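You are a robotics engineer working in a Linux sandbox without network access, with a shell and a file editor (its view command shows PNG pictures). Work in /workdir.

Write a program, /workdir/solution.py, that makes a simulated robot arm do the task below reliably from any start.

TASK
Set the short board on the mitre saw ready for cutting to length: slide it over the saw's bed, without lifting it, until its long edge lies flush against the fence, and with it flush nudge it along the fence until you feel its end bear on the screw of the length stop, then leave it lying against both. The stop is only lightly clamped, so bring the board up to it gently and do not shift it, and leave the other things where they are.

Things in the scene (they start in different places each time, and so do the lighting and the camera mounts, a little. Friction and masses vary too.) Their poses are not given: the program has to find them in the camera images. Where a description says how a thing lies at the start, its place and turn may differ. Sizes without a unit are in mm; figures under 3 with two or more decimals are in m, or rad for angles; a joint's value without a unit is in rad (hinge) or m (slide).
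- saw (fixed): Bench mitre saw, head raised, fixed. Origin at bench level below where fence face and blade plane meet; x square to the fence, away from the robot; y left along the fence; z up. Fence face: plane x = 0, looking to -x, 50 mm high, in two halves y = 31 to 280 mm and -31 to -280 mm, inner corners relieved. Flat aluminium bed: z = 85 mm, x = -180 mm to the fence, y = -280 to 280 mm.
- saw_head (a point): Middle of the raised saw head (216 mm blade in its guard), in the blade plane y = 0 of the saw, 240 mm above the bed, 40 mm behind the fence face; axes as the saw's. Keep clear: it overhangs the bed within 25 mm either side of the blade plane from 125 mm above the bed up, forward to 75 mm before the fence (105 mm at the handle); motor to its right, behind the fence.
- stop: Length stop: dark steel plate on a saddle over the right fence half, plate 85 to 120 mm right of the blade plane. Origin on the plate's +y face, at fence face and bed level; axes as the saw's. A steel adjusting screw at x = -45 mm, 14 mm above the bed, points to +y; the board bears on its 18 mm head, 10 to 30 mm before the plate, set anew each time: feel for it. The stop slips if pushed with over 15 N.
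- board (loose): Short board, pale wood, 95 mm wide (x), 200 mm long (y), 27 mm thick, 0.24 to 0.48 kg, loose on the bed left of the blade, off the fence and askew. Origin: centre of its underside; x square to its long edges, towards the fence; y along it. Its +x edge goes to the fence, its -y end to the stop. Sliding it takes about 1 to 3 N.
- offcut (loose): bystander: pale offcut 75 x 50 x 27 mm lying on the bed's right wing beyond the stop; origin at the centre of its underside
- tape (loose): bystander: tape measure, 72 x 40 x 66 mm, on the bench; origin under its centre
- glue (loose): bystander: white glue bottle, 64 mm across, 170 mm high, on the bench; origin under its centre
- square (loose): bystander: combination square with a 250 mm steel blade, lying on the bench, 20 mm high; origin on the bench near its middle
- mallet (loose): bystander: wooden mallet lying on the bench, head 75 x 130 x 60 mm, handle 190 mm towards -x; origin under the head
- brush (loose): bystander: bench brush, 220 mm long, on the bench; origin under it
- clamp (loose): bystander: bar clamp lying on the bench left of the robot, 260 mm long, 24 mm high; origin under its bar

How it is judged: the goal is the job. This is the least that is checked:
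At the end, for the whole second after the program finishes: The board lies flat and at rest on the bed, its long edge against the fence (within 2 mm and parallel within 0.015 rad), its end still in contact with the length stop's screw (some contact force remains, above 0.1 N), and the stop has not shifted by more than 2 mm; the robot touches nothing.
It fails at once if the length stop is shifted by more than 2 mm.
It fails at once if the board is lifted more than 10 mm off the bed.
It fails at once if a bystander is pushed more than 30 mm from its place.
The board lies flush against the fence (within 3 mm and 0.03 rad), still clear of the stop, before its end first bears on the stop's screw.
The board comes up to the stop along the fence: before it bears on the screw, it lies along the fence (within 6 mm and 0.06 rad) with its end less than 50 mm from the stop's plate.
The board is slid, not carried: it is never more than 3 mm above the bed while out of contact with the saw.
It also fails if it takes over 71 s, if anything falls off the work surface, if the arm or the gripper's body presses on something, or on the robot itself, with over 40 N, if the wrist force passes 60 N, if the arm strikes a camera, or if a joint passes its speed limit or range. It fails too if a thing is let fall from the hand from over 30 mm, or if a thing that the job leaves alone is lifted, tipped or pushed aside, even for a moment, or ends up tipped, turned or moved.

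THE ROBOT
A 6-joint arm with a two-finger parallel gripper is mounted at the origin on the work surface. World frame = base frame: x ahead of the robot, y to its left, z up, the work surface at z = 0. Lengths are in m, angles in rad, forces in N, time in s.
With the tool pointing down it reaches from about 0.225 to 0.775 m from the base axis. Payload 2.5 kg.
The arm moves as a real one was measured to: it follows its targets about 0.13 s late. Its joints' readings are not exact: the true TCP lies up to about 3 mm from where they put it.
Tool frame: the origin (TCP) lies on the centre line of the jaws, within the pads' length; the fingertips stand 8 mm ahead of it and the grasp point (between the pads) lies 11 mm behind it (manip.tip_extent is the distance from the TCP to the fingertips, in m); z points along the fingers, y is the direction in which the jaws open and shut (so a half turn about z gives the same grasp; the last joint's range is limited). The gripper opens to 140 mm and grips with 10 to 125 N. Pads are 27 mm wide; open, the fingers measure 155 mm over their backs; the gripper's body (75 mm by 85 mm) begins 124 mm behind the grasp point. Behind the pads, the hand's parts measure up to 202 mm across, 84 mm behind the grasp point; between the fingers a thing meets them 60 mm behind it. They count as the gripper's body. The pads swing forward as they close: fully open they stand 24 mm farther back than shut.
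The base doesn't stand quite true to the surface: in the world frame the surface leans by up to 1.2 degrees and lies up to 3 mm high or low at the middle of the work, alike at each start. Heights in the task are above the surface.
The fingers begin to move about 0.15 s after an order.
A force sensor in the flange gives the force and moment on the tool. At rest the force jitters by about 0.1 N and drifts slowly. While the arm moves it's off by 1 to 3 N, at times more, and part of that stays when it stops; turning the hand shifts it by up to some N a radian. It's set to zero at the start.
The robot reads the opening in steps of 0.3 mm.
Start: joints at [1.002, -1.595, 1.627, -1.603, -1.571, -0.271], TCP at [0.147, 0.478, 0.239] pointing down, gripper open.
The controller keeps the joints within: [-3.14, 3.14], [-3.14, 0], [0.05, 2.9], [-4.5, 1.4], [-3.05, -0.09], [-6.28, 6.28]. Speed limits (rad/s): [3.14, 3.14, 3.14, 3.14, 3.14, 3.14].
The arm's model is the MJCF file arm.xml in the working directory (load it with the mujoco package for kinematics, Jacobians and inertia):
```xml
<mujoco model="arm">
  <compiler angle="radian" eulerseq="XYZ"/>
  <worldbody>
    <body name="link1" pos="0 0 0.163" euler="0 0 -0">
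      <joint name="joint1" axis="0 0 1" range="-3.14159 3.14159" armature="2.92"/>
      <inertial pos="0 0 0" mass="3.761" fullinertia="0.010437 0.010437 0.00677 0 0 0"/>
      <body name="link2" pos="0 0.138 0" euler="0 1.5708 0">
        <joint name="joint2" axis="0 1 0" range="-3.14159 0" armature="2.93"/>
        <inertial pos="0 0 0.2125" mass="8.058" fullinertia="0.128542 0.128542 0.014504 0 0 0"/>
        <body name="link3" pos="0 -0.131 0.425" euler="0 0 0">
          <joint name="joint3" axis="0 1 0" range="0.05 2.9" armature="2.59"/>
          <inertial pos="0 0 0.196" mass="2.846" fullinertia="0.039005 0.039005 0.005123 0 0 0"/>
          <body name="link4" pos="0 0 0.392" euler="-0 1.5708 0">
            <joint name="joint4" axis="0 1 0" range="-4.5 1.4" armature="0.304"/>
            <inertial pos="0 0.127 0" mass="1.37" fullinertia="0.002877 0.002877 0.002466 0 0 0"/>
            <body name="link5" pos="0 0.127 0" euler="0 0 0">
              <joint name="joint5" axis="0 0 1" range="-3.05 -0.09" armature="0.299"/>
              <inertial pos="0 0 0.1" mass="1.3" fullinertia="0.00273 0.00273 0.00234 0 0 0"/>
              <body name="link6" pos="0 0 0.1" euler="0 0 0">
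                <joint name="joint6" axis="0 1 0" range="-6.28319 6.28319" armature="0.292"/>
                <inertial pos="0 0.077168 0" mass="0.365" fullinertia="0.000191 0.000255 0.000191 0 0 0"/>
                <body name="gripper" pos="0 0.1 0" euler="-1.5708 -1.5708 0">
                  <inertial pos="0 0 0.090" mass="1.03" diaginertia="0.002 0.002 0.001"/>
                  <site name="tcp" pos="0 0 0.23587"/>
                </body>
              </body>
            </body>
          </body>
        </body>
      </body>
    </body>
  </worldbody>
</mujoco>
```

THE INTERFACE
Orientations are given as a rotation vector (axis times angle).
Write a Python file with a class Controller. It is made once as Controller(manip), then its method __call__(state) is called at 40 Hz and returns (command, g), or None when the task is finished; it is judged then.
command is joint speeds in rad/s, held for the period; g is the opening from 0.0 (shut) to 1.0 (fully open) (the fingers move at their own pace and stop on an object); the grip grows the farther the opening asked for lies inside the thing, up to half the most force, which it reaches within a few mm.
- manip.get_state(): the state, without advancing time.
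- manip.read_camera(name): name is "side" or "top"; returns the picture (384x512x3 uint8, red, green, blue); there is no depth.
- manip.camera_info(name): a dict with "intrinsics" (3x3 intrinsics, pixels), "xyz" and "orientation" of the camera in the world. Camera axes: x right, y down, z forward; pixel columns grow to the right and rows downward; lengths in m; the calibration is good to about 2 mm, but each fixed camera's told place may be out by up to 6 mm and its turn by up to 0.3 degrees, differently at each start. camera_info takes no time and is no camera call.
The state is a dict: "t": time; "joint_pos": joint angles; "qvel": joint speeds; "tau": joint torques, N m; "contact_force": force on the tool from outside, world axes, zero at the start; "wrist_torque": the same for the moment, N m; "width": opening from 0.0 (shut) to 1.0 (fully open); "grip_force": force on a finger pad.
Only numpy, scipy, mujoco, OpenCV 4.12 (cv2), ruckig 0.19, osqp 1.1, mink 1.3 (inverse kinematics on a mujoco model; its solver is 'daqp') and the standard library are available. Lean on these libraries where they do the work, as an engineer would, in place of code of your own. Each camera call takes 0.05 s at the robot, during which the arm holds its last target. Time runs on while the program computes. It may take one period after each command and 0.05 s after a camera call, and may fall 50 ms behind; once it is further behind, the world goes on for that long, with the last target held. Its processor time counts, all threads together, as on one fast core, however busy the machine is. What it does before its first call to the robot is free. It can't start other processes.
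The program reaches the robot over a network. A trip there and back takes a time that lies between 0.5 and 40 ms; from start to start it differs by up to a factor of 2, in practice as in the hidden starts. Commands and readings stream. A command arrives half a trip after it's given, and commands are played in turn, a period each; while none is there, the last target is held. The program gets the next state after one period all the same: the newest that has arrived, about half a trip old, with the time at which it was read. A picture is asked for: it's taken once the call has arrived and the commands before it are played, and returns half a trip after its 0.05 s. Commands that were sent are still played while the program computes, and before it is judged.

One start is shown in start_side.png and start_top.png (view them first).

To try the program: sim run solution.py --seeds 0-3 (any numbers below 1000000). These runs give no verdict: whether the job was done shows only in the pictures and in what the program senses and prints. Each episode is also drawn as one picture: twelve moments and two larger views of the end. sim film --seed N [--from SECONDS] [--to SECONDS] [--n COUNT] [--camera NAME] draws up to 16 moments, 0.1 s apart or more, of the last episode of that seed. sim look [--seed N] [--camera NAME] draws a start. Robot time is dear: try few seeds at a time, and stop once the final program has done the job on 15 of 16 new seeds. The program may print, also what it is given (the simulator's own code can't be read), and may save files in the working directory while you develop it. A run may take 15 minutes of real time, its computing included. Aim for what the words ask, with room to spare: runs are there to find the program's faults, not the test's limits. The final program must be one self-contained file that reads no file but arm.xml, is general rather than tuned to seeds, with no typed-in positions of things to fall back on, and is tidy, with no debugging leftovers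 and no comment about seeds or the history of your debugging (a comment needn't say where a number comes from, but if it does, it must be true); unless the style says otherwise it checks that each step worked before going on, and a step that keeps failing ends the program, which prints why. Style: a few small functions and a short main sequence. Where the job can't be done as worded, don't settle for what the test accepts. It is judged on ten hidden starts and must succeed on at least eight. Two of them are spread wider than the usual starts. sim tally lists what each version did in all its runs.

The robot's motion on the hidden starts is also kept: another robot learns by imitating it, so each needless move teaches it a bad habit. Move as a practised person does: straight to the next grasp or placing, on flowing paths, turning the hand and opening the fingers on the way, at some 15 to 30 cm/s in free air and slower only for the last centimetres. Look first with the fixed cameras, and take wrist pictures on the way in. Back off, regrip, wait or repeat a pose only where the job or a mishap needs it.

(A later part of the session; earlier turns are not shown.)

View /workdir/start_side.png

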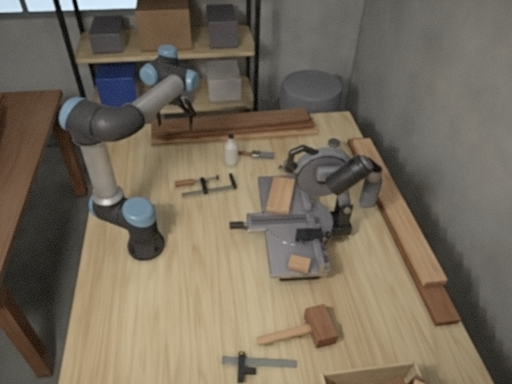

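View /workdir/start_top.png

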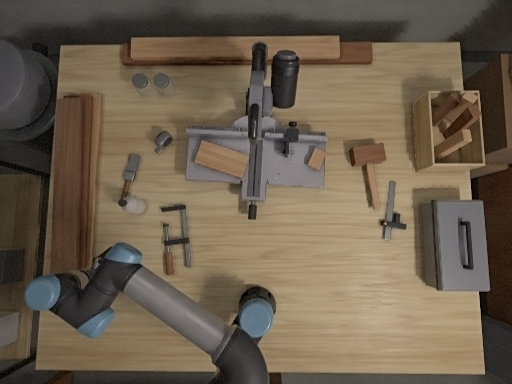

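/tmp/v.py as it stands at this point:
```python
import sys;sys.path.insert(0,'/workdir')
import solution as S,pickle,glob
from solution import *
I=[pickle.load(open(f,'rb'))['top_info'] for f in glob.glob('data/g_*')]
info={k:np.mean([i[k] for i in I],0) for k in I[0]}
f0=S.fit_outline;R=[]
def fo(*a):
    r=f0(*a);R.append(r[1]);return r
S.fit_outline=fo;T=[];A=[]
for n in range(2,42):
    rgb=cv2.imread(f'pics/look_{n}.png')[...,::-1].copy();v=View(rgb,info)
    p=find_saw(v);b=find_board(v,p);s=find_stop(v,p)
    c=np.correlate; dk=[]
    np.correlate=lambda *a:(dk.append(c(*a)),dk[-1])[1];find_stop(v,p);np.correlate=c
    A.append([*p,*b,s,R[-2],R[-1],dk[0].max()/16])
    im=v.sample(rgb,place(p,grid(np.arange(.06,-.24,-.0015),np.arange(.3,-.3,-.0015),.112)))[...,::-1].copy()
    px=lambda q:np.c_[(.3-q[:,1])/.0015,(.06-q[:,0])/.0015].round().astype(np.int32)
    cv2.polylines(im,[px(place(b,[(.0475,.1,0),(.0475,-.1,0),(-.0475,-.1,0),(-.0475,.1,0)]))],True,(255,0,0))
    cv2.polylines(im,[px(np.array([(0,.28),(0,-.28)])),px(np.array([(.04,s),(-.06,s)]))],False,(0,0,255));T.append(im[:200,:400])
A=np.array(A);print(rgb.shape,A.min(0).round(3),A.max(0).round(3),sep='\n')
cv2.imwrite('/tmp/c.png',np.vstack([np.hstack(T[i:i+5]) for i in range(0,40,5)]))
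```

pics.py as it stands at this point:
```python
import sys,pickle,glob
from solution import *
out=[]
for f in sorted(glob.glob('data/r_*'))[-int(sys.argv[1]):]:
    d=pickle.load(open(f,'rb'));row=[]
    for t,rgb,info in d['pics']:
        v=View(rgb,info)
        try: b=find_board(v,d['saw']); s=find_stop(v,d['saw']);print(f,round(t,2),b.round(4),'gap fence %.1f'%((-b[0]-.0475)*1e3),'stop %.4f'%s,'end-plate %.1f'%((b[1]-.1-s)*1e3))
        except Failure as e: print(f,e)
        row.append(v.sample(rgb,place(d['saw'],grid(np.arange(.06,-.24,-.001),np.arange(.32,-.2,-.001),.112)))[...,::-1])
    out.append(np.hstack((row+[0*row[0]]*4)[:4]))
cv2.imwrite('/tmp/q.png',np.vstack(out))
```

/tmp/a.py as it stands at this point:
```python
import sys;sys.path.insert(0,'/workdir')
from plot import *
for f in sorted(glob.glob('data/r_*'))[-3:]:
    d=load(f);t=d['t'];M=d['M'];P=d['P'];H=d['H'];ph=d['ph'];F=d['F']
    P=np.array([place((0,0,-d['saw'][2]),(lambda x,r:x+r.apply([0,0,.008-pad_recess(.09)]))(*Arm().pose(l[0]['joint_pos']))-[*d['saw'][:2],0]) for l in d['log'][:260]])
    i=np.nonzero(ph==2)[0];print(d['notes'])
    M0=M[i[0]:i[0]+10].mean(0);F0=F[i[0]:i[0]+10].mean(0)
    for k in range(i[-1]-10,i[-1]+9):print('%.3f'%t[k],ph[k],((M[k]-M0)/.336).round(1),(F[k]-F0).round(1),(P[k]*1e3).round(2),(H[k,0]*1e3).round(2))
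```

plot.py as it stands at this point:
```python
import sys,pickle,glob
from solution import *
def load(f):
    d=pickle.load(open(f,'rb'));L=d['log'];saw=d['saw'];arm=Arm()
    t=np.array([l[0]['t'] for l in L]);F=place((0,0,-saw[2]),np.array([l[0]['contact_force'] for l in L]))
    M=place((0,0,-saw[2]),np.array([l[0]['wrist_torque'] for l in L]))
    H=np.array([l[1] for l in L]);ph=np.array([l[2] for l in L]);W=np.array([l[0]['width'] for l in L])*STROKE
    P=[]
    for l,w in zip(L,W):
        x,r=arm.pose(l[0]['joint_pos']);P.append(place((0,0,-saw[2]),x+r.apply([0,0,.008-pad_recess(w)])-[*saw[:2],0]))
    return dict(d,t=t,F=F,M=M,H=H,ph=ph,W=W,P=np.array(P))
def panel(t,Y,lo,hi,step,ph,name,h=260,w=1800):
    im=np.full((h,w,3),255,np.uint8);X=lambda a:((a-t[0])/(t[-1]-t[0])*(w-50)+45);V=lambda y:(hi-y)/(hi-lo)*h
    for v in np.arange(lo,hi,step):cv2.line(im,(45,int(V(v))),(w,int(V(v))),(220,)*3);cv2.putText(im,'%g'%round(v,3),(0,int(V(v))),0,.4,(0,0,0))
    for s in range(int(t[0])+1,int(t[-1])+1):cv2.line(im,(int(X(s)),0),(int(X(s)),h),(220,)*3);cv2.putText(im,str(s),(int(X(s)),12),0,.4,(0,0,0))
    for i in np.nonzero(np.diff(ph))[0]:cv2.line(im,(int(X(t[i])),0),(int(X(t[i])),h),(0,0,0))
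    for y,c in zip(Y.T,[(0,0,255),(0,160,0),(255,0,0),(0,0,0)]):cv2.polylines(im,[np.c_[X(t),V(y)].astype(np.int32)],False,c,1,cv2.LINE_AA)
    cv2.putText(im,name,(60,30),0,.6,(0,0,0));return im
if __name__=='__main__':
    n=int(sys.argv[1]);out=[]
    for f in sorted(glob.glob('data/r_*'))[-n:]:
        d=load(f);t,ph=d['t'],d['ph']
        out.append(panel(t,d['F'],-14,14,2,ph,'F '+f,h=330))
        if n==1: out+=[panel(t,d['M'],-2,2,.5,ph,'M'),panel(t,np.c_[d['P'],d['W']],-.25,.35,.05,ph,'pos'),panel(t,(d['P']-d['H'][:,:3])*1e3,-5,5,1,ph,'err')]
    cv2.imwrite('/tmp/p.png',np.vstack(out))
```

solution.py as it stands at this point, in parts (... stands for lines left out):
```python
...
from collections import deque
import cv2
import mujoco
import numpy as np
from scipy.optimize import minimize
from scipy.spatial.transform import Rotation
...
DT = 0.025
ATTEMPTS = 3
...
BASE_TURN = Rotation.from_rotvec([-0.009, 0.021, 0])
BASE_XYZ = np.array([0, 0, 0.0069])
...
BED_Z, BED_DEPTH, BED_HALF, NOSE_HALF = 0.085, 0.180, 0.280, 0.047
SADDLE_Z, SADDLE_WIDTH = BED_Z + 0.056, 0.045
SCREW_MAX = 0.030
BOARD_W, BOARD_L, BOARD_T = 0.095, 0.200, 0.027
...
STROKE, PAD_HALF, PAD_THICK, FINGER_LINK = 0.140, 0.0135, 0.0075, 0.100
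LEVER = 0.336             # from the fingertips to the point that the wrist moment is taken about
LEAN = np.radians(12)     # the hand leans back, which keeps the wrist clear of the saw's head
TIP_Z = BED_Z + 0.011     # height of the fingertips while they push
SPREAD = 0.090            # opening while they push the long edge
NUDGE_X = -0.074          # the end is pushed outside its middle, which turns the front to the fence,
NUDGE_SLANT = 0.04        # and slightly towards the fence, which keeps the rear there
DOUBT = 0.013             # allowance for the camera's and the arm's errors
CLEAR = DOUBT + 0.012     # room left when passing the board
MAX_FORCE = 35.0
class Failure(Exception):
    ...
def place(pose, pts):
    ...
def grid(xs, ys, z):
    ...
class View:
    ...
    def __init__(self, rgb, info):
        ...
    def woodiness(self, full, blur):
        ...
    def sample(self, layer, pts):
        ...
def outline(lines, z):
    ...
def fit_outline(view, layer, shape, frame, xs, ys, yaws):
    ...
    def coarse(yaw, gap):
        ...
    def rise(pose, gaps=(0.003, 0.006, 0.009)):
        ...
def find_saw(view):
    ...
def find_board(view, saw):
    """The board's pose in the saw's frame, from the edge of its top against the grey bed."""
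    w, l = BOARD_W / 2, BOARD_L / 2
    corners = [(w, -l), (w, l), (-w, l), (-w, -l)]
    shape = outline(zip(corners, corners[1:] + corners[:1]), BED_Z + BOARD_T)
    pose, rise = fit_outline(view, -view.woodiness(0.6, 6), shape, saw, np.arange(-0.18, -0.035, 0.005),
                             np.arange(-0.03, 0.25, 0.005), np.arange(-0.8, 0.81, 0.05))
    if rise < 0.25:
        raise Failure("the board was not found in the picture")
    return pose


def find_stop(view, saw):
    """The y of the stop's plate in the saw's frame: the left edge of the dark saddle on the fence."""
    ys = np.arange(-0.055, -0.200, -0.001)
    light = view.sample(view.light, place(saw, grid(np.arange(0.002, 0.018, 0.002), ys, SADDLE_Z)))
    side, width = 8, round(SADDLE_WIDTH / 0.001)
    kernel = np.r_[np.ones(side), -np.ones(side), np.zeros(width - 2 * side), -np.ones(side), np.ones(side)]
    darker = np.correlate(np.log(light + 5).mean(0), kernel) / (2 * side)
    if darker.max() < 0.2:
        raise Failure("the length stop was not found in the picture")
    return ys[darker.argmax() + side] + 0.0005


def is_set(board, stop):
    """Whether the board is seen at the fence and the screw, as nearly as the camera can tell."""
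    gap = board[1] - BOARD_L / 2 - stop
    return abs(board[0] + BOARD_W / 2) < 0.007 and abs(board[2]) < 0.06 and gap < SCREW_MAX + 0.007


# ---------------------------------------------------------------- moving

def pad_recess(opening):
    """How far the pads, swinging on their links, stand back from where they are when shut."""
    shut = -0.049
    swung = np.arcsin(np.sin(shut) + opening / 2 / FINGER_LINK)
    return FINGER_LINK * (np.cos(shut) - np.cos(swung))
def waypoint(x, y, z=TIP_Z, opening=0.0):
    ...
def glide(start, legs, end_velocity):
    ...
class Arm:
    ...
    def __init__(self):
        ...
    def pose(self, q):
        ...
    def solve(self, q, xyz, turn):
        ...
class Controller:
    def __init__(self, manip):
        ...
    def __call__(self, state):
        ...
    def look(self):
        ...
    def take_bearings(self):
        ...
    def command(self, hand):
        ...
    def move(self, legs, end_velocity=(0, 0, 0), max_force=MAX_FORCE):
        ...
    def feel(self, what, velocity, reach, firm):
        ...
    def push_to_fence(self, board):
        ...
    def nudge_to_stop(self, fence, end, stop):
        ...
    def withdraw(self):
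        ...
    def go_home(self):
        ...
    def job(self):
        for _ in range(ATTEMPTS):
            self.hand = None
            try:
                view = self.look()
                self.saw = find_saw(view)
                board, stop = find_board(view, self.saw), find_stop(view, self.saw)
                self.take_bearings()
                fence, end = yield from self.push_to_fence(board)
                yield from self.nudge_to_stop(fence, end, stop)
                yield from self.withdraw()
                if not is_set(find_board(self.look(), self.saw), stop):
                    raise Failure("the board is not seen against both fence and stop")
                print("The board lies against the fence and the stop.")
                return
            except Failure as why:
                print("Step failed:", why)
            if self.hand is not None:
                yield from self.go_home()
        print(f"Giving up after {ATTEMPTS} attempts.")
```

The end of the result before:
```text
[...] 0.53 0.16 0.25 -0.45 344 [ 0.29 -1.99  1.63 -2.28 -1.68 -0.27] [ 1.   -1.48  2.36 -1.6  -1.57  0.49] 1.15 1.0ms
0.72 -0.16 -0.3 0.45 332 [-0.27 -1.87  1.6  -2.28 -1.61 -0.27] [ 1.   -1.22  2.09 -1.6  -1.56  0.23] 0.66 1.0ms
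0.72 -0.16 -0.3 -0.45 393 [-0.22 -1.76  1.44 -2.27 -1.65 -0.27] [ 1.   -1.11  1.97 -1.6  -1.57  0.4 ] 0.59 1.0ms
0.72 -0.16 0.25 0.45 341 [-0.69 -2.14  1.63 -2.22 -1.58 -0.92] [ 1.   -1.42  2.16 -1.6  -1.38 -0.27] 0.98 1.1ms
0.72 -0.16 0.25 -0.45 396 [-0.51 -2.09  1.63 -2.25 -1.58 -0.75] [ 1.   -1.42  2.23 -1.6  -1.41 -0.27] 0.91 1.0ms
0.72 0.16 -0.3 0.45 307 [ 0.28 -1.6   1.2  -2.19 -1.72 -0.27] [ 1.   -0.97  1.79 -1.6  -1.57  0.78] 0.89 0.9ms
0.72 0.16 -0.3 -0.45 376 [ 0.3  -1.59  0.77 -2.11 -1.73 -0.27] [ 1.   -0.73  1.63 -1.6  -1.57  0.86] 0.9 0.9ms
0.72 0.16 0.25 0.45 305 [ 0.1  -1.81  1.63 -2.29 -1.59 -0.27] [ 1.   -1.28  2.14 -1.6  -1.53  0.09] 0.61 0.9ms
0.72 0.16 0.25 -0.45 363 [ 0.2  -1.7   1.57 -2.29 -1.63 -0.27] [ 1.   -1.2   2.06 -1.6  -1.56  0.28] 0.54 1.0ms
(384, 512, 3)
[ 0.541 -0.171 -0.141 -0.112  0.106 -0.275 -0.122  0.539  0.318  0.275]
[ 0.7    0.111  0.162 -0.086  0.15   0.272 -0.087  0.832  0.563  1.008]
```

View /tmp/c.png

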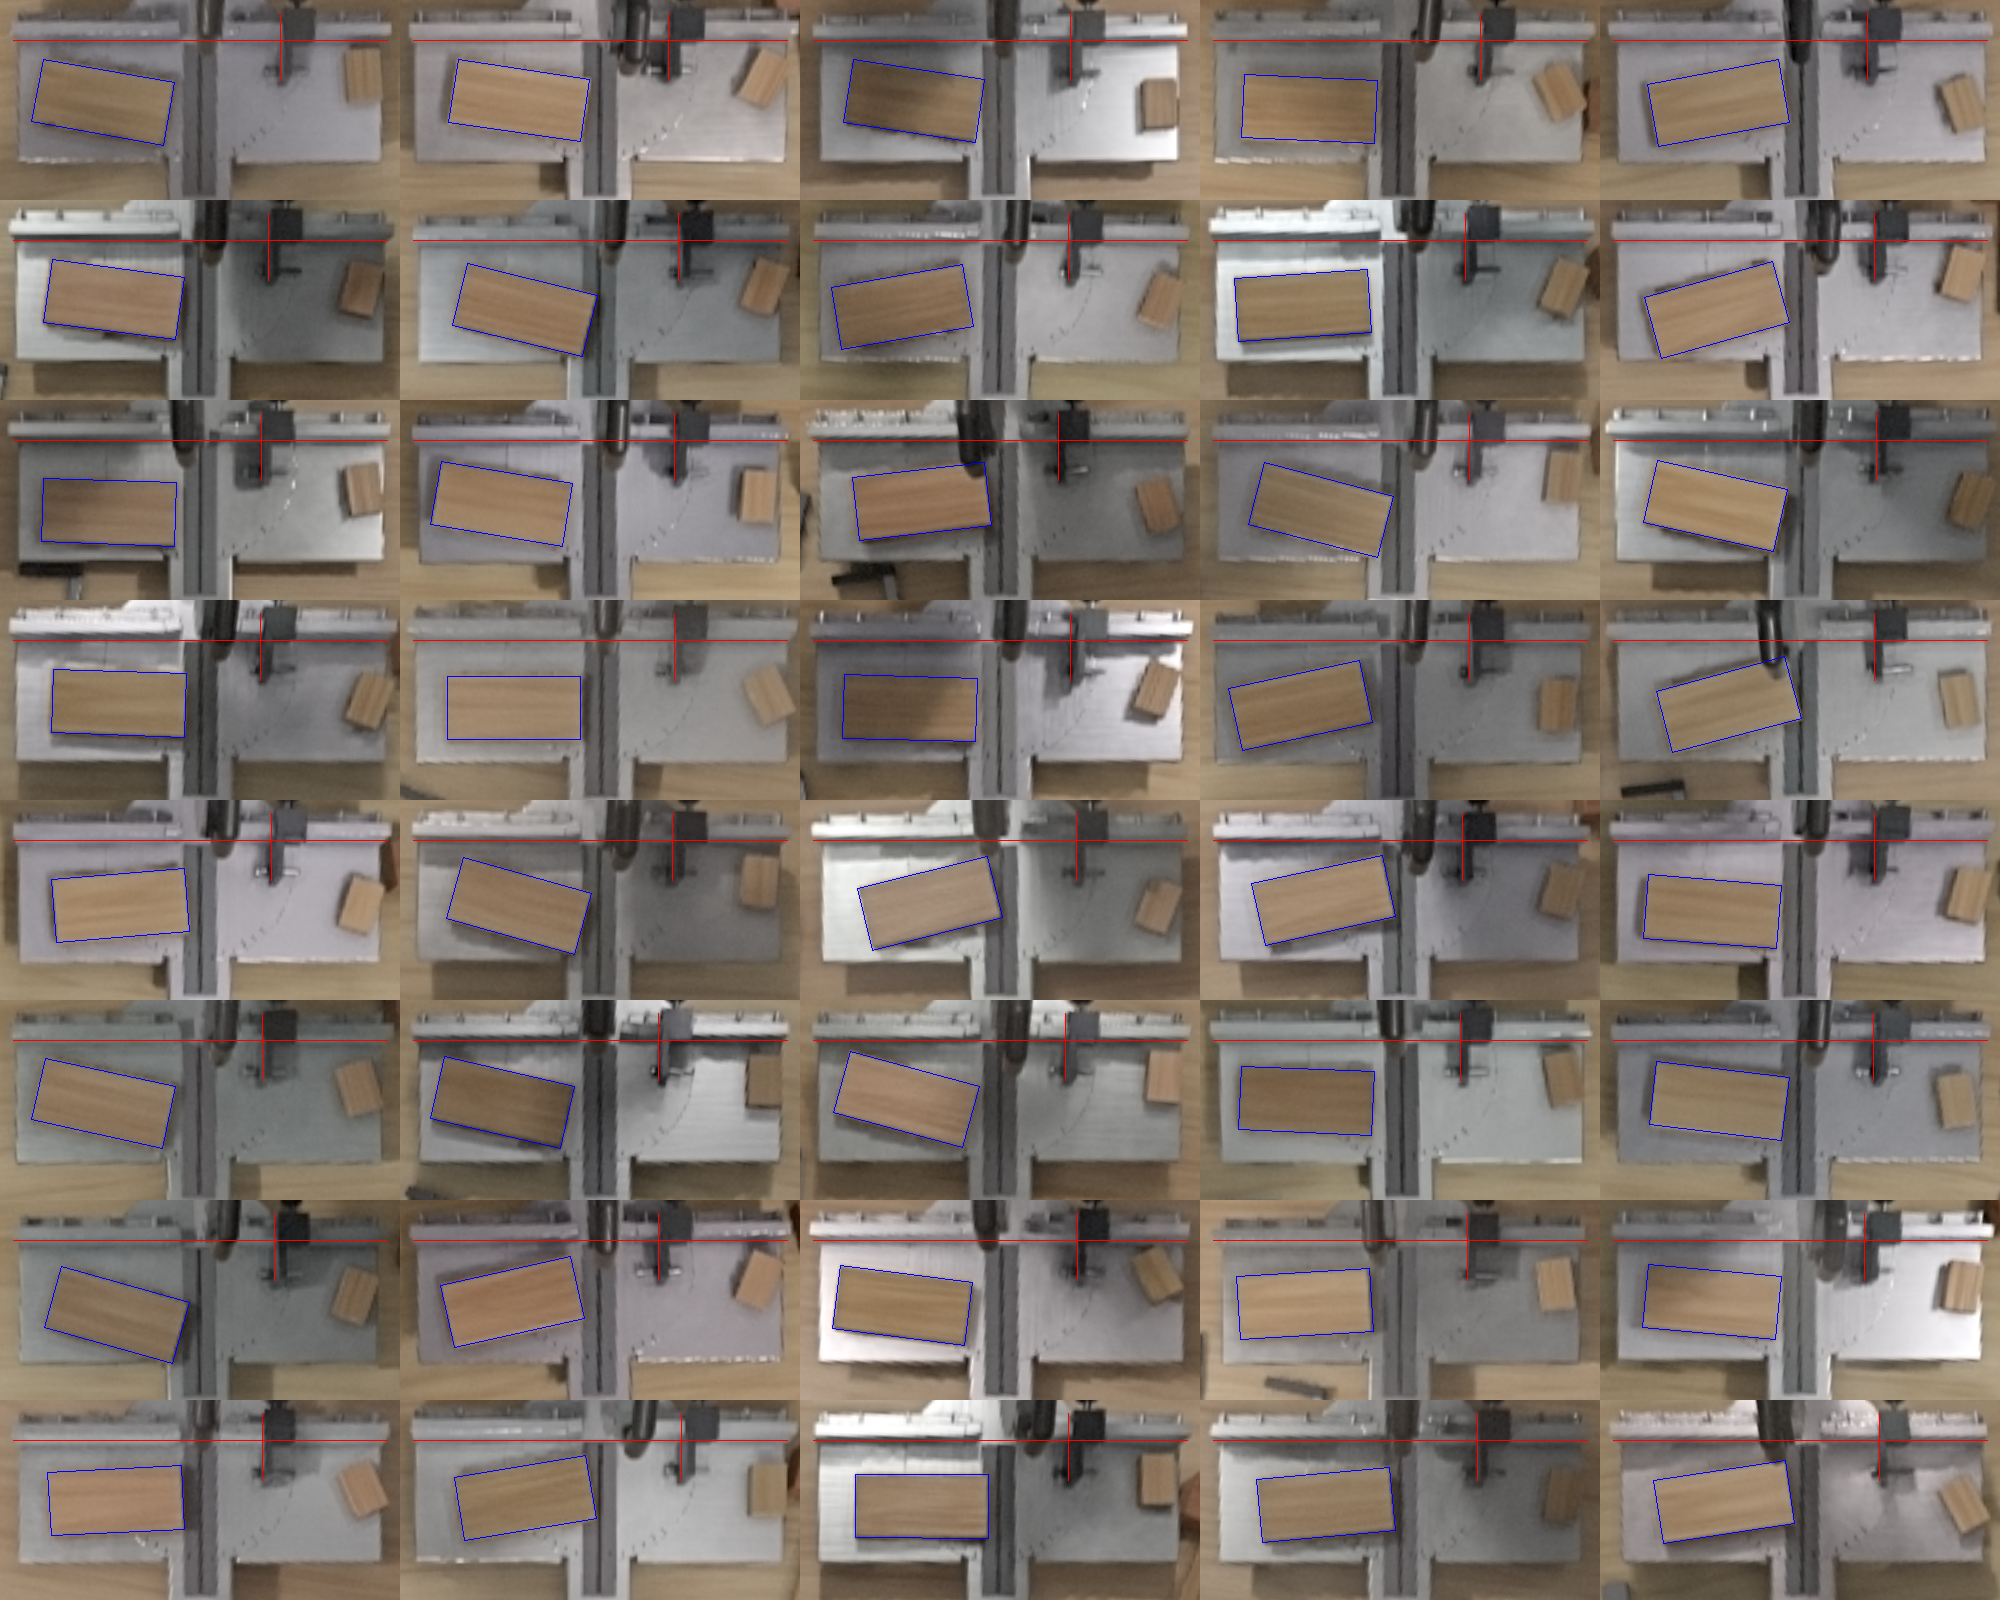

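```bash
cd /workdir; python - <<'E'
s=open('solution.py').read()
s=s.replace("rise < 0.25","rise < 0.15").replace("darker.max() < 0.2","darker.max() < 0.1").replace("np.arange(-0.055, -0.200, -0.001)","np.arange(-0.067, -0.187, -0.001)")
a=s.index("def is_set");b=s.index("# ---------------------------------------------------------------- moving")
s=s[:a]+'''def check_result(view, saw, stop):
    """Confirm, as nearly as the camera can tell, that the board lies at the fence and the screw."""
    x, y, yaw = find_board(view, saw)
    to_fence, to_plate, shift = -x - BOARD_W / 2, y - BOARD_L / 2 - stop, stop - find_stop(view, saw)
    print(f"Seen: board {to_fence * 1000:.1f} mm from the fence, turned {yaw:.3f} rad, "
          f"{to_plate * 1000:.1f} mm from the stop's plate; stop moved {shift * 1000:.0f} mm.")
    if abs(to_fence) > 0.007 or abs(yaw) > 0.06 or to_plate > SCREW_MAX + 0.007:
        raise Failure("the board is not seen against both fence and stop")


'''+s[b:]
s=s.replace('''                if not is_set(find_board(self.look(), self.saw), stop):
                    raise Failure("the board is not seen against both fence and stop")
''','''                check_result(self.look(), self.saw, stop)
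''')
open('solution.py','w').write(s)
E
cat >> /tmp/v.py <<'E'
for n,a in enumerate(A):
    p=place(a[:3],[-.2,.1,0]);print(100+n,a.round(3),np.hypot(*p[:2]).round(3))
E
python /tmp/v.py | tail -40 | sort -k12 | awk '{print $NF, $0}' | sort -n | cut -c1-110
```

```text
0.333 134 [ 0.541 -0.098  0.094 -0.092  0.133 -0.09  -0.097  0.706  0.458  0.412] 0.333
0.359 127 [ 0.565 -0.022  0.112 -0.089  0.141 -0.262 -0.098  0.755  0.473  0.532] 0.359
0.36 109 [ 0.553 -0.088 -0.064 -0.105  0.125  0.272 -0.111  0.652  0.46   0.655] 0.36
0.366 121 [ 0.57  -0.099  0.048 -0.099  0.122 -0.273 -0.108  0.591  0.45   0.466] 0.366
0.37 123 [ 0.561 -0.111 -0.081 -0.09   0.115  0.218 -0.093  0.719  0.479  0.665] 0.37
0.373 113 [ 0.581 -0.107  0.09  -0.105  0.119 -0.255 -0.104  0.564  0.432  0.546] 0.373
0.374 101 [ 0.57  -0.159  0.016 -0.09   0.122 -0.149 -0.103  0.539  0.466  0.422] 0.374
0.393 105 [ 0.592 -0.068  0.    -0.089  0.13  -0.133 -0.103  0.755  0.483  0.536] 0.393
0.41 131 [ 0.598 -0.1   -0.109 -0.092  0.132  0.22  -0.087  0.696  0.563  0.561] 0.41
0.412 119 [ 0.568  0.047 -0.092 -0.096  0.108  0.262 -0.112  0.598  0.395  0.751] 0.412
0.415 111 [ 0.617 -0.04   0.058 -0.095  0.148 -0.165 -0.112  0.723  0.537  0.385] 0.415
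0.417 110 [ 0.589  0.056  0.012 -0.108  0.137 -0.033 -0.092  0.714  0.443  0.413] 0.417
0.417 129 [ 0.629 -0.061  0.138 -0.091  0.122 -0.119 -0.11   0.683  0.493  0.323] 0.417
0.421 106 [ 0.623 -0.085  0.024 -0.105  0.113 -0.241 -0.118  0.613  0.553  0.663] 0.421
0.422 117 [ 0.627 -0.024  0.099 -0.102  0.136 -0.028 -0.106  0.832  0.519  0.372] 0.422
0.424 112 [ 0.563  0.064 -0.14  -0.092  0.118  0.117 -0.087  0.704  0.557  0.688] 0.424
0.425 115 [ 0.635 -0.067  0.116 -0.094  0.122 -0.037 -0.09   0.634  0.488  0.656] 0.425
0.426 107 [ 0.632 -0.047  0.08  -0.1    0.147  0.173 -0.102  0.609  0.473  0.717] 0.426
0.427 133 [ 0.599  0.071  0.039 -0.096  0.144  0.06  -0.101  0.541  0.431  0.488] 0.427
0.428 114 [ 0.627 -0.021  0.047 -0.098  0.128 -0.219 -0.115  0.668  0.55   0.468] 0.428
0.429 125 [ 0.622 -0.127 -0.057 -0.094  0.145 -0.214 -0.093  0.626  0.463  0.392] 0.429
0.434 130 [ 0.63  -0.132 -0.035 -0.112  0.126 -0.275 -0.112  0.554  0.45   0.617] 0.434
0.444 118 [ 0.639 -0.113 -0.044 -0.097  0.15   0.214 -0.104  0.633  0.532  0.571] 0.444
0.45 102 [ 0.643 -0.048 -0.029 -0.091  0.129 -0.149 -0.106  0.704  0.479  0.51 ] 0.45
0.45 108 [ 0.644 -0.116 -0.062 -0.098  0.146  0.068 -0.098  0.746  0.475  0.727] 0.45
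0.456 103 [ 0.667 -0.081  0.125 -0.103  0.137 -0.044 -0.12   0.678  0.496  0.792] 0.456
0.458 120 [ 0.663 -0.076  0.058 -0.098  0.12   0.081 -0.107  0.72   0.485  0.449] 0.458
0.461 104 [ 0.64  -0.028 -0.107 -0.094  0.123  0.187 -0.101  0.67   0.463  0.369] 0.461
0.467 138 [ 0.667  0.037  0.146 -0.097  0.111  0.09  -0.116  0.589  0.423  0.409] 0.467
0.468 132 [ 0.643  0.111  0.139 -0.098  0.147 -0.126 -0.116  0.74   0.428  0.733] 0.468
0.469 135 [ 0.668  0.045  0.151 -0.091  0.127  0.049 -0.094  0.722  0.484  0.598] 0.469
0.472 124 [ 0.679 -0.078  0.082 -0.107  0.132 -0.08  -0.111  0.693  0.466  0.342] 0.472
0.481 100 [ 0.668 -0.077 -0.096 -0.092  0.146 -0.178 -0.121  0.654  0.469  0.51 ] 0.481
0.483 116 [ 0.683  0.049  0.162 -0.101  0.13   0.001 -0.111  0.597  0.396  0.404] 0.483
0.484 137 [ 0.683 -0.167  0.059 -0.099  0.118 -0.002 -0.103  0.757  0.415  1.008] 0.484
0.485 136 [ 0.679 -0.171 -0.017 -0.086  0.113  0.164 -0.122  0.602  0.468  0.625] 0.485
0.486 126 [ 0.683  0.055  0.152 -0.093  0.147 -0.228 -0.088  0.665  0.485  0.275] 0.486
0.502 122 [ 0.677  0.032 -0.051 -0.094  0.106  0.243 -0.114  0.671  0.318  0.397] 0.502
0.517 139 [ 0.656  0.085 -0.141 -0.092  0.114  0.148 -0.119  0.604  0.418  0.625] 0.517
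0.523 128 [ 0.7    0.042 -0.018 -0.09   0.141 -0.044 -0.091  0.639  0.484  0.731] 0.523
```

```bash
cd /workdir; ./mkdev.sh 0; sim run dev.py --seeds 134,136,112,122 || for s in 134 136 112 122; do sim run dev.py --seeds $s; done; python - <<'E'
s=open('plot.py').read()
s=s.replace("out.append(panel(t,d['F'],-14,14,2,ph,'F '+f,h=330))","out.append(panel(t,np.c_[(d['M']-d['M'][np.nonzero(ph==3)[0][45]])[:,:2]/.336,d['F'][:,2]],-4,12,2,ph,'push y(red) x(green) Fz '+f,h=300))")
open('plot.py','w').write(s)
E
python plot.py 4; python pics.py 4
```

View /tmp/p.png

View /tmp/q.png

```text
seed 134: ran (12.72 s)
  peaks (forces smoothed over 0.04 s; joint_speed as a share of its limit): {'wrist_N': 18.91, 'joint_speed': 0.36}
  printed:
    Seen: board -1.7 mm from the fence, turned -0.010 rad, 23.4 mm from the stop's plate; stop moved 2 mm.
    The board lies against the fence and the stop.
    data/r_17992242257334.pkl
seed 136: ran (14.2 s)
  peaks (forces smoothed over 0.04 s; joint_speed as a share of its limit): {'wrist_N': 14.79, 'joint_speed': 0.26}
  printed:
    Seen: board -1.1 mm from the fence, turned -0.020 rad, 21.1 mm from the stop's plate; stop moved 2 mm.
    The board lies against the fence and the stop.
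    data/r_17992242297826.pkl
seed 112: ran (13.67 s)
  peaks (forces smoothed over 0.04 s; joint_speed as a share of its limit): {'wrist_N': 14.27, 'joint_speed': 0.23}
  printed:
    Seen: board 0.5 mm from the fence, turned 0.011 rad, 19.9 mm from the stop's plate; stop moved 1 mm.
    The board lies against the fence and the stop.
    data/r_17992242281812.pkl
seed 122: ran (13.85 s)
  peaks (forces smoothed over 0.04 s; joint_speed as a share of its limit): {'wrist_N': 15.98, 'joint_speed': 0.19}
  printed:
    Seen: board -1.0 mm from the fence, turned -0.001 rad, 20.0 mm from the stop's plate; stop moved 1 mm.
    The board lies against the fence and the stop.
    data/r_17992242295780.pkl
seed 112 drawn, picture: /workdir/pics/film_21_112.png
seed 122 drawn, picture: /workdir/pics/film_21_122.png
seed 134 drawn, picture: /workdir/pics/film_21_134.png
seed 136 drawn, picture: /workdir/pics/film_21_136.png
4 run
data/r_17992242257334.pkl 0.0 [-0.0925  0.1333 -0.0899] gap fence 45.0 stop -0.0945 end-plate 127.8
data/r_17992242257334.pkl 11.38 [-0.0458  0.0289 -0.0103] gap fence -1.7 stop -0.0965 end-plate 25.4
data/r_17992242281812.pkl 0.0 [-0.0918  0.1165  0.1193] gap fence 44.3 stop -0.0875 end-plate 104.0
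data/r_17992242281812.pkl 12.32 [-0.048   0.0324  0.0111] gap fence 0.5 stop -0.0885 end-plate 20.9
data/r_17992242295780.pkl 0.0 [-0.0927  0.1062  0.2446] gap fence 45.2 stop -0.1145 end-plate 120.7
data/r_17992242295780.pkl 12.5 [-0.0465  0.0055 -0.0011] gap fence -1.0 stop -0.1155 end-plate 21.0
data/r_17992242297826.pkl 0.0 [-0.0882  0.1132  0.166 ] gap fence 40.7 stop -0.1175 end-plate 130.7
data/r_17992242297826.pkl 12.85 [-0.0464  0.0036 -0.0201] gap fence -1.1 stop -0.1195 end-plate 23.1
```

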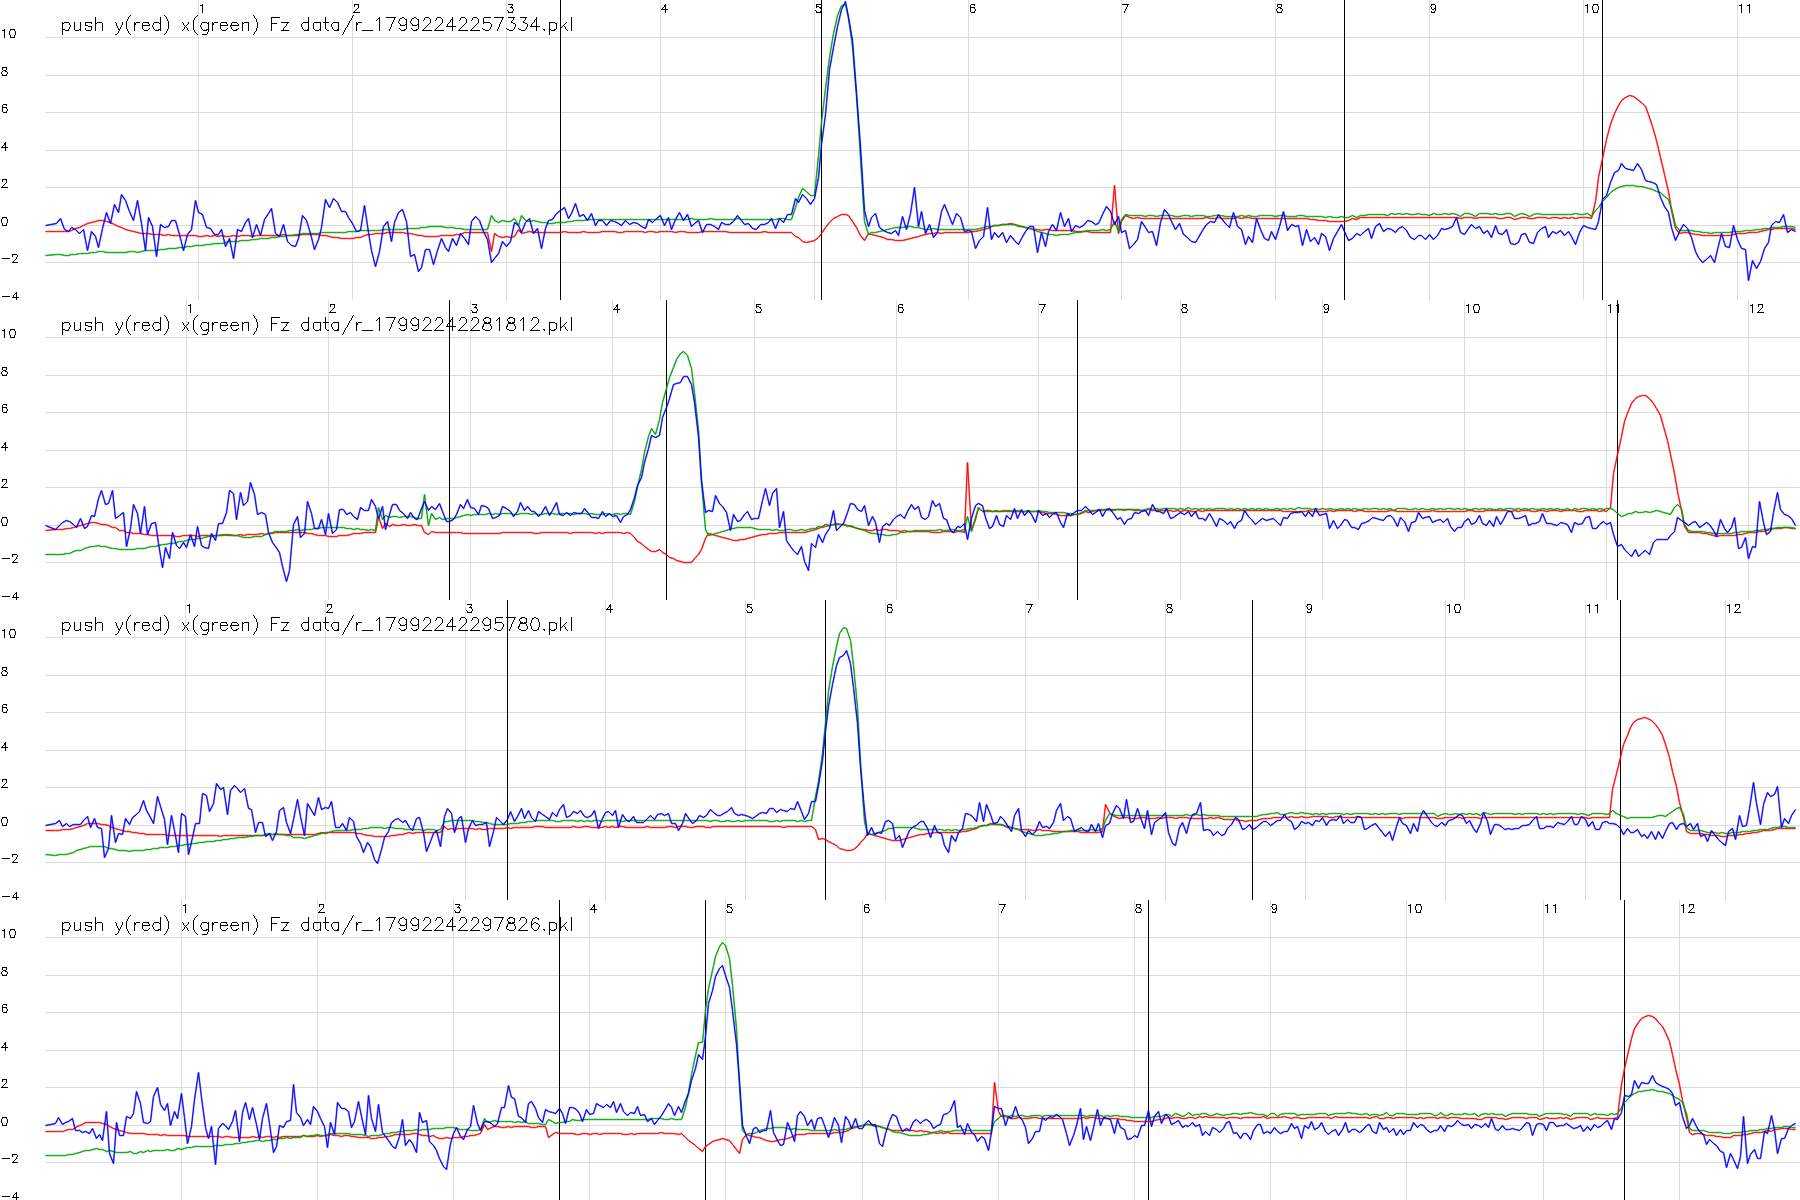

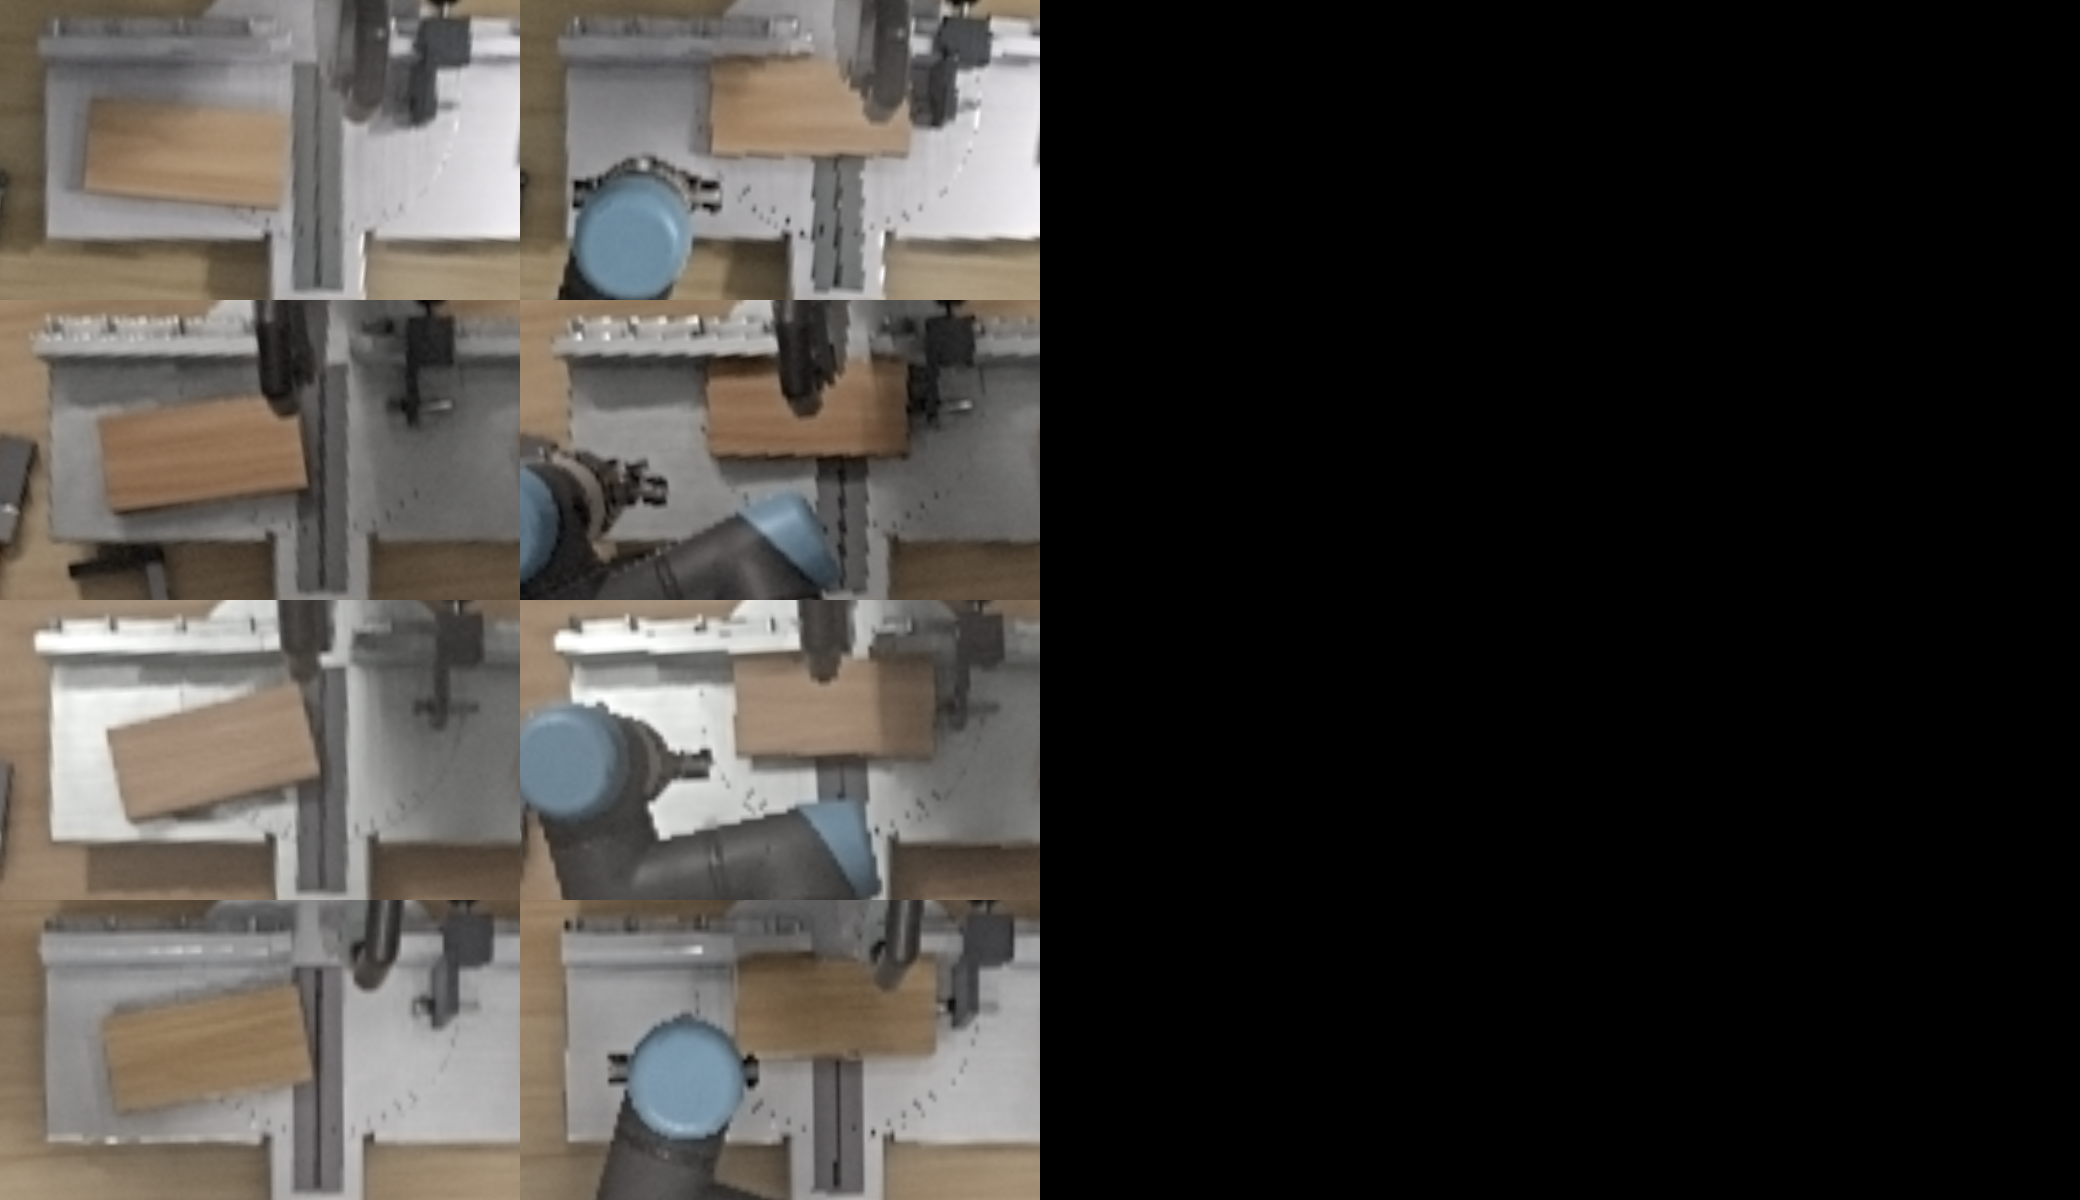

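```bash
cd /workdir; cat > /tmp/a.py <<'E'
import sys;sys.path.insert(0,'/workdir')
from plot import *
out=[]
for f in sorted(glob.glob('data/r_*'))[-7:]:
    d=load(f);a,b=[View(*d['pics'][i][1:]) for i in (0,-1)]
    def shift(xs,ys,z):
        g=place(d['saw'],grid(xs,ys,z));A=a.sample(a.light,g);best=[]
        for dx in np.arange(-4,4.1,.25):
          for dy in np.arange(-4,4.1,.25):
            B=b.sample(b.light,place(d['saw'],grid(xs+dx/1e3,ys+dy/1e3,z)));best.append((np.corrcoef(A.ravel(),B.ravel())[0,1],dx,dy))
        return np.round(max(best),2)
    s=find_stop(a,d['saw'])
    print('saddle',shift(np.arange(.005,.07,.002),np.arange(s-.06,s+.012,.002),.14),'motor',shift(np.arange(.1,.35,.003),np.arange(-.2,.05,.003),.14),'right end',shift(np.arange(-.2,.05,.003),np.arange(-.31,-.2,.003),.085))
    out.append(np.hstack([cv2.resize(d['pics'][i][1][60:220,180:380,::-1],None,fx=4,fy=4,interpolation=cv2.INTER_NEAREST) for i in (0,-1)]))
cv2.imwrite('/tmp/q.png',np.vstack(out[3:5]))
E
python /tmp/a.py
```

View /tmp/q.png

```text
saddle [0.99 0.   0.  ] motor [1. 0. 0.] right end [ 0.87  0.25 -0.75]
saddle [1. 0. 0.] motor [1. 0. 0.] right end [1. 0. 0.]
saddle [1. 0. 0.] motor [1. 0. 0.] right end [0.99 0.   0.  ]
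saddle [0.98 0.25 0.25] motor [0.99 0.   0.  ] right end [ 0.99 -0.25  0.25]
saddle [ 0.98  0.   -0.25] motor [1. 0. 0.] right end [0.99 0.   0.  ]
saddle [0.96 0.   0.  ] motor [ 0.99  0.   -0.25] right end [0.99 0.   0.  ]
saddle [ 0.97 -0.25 -0.25] motor [0.97 0.   0.  ] right end [0.99 0.   0.  ]
```

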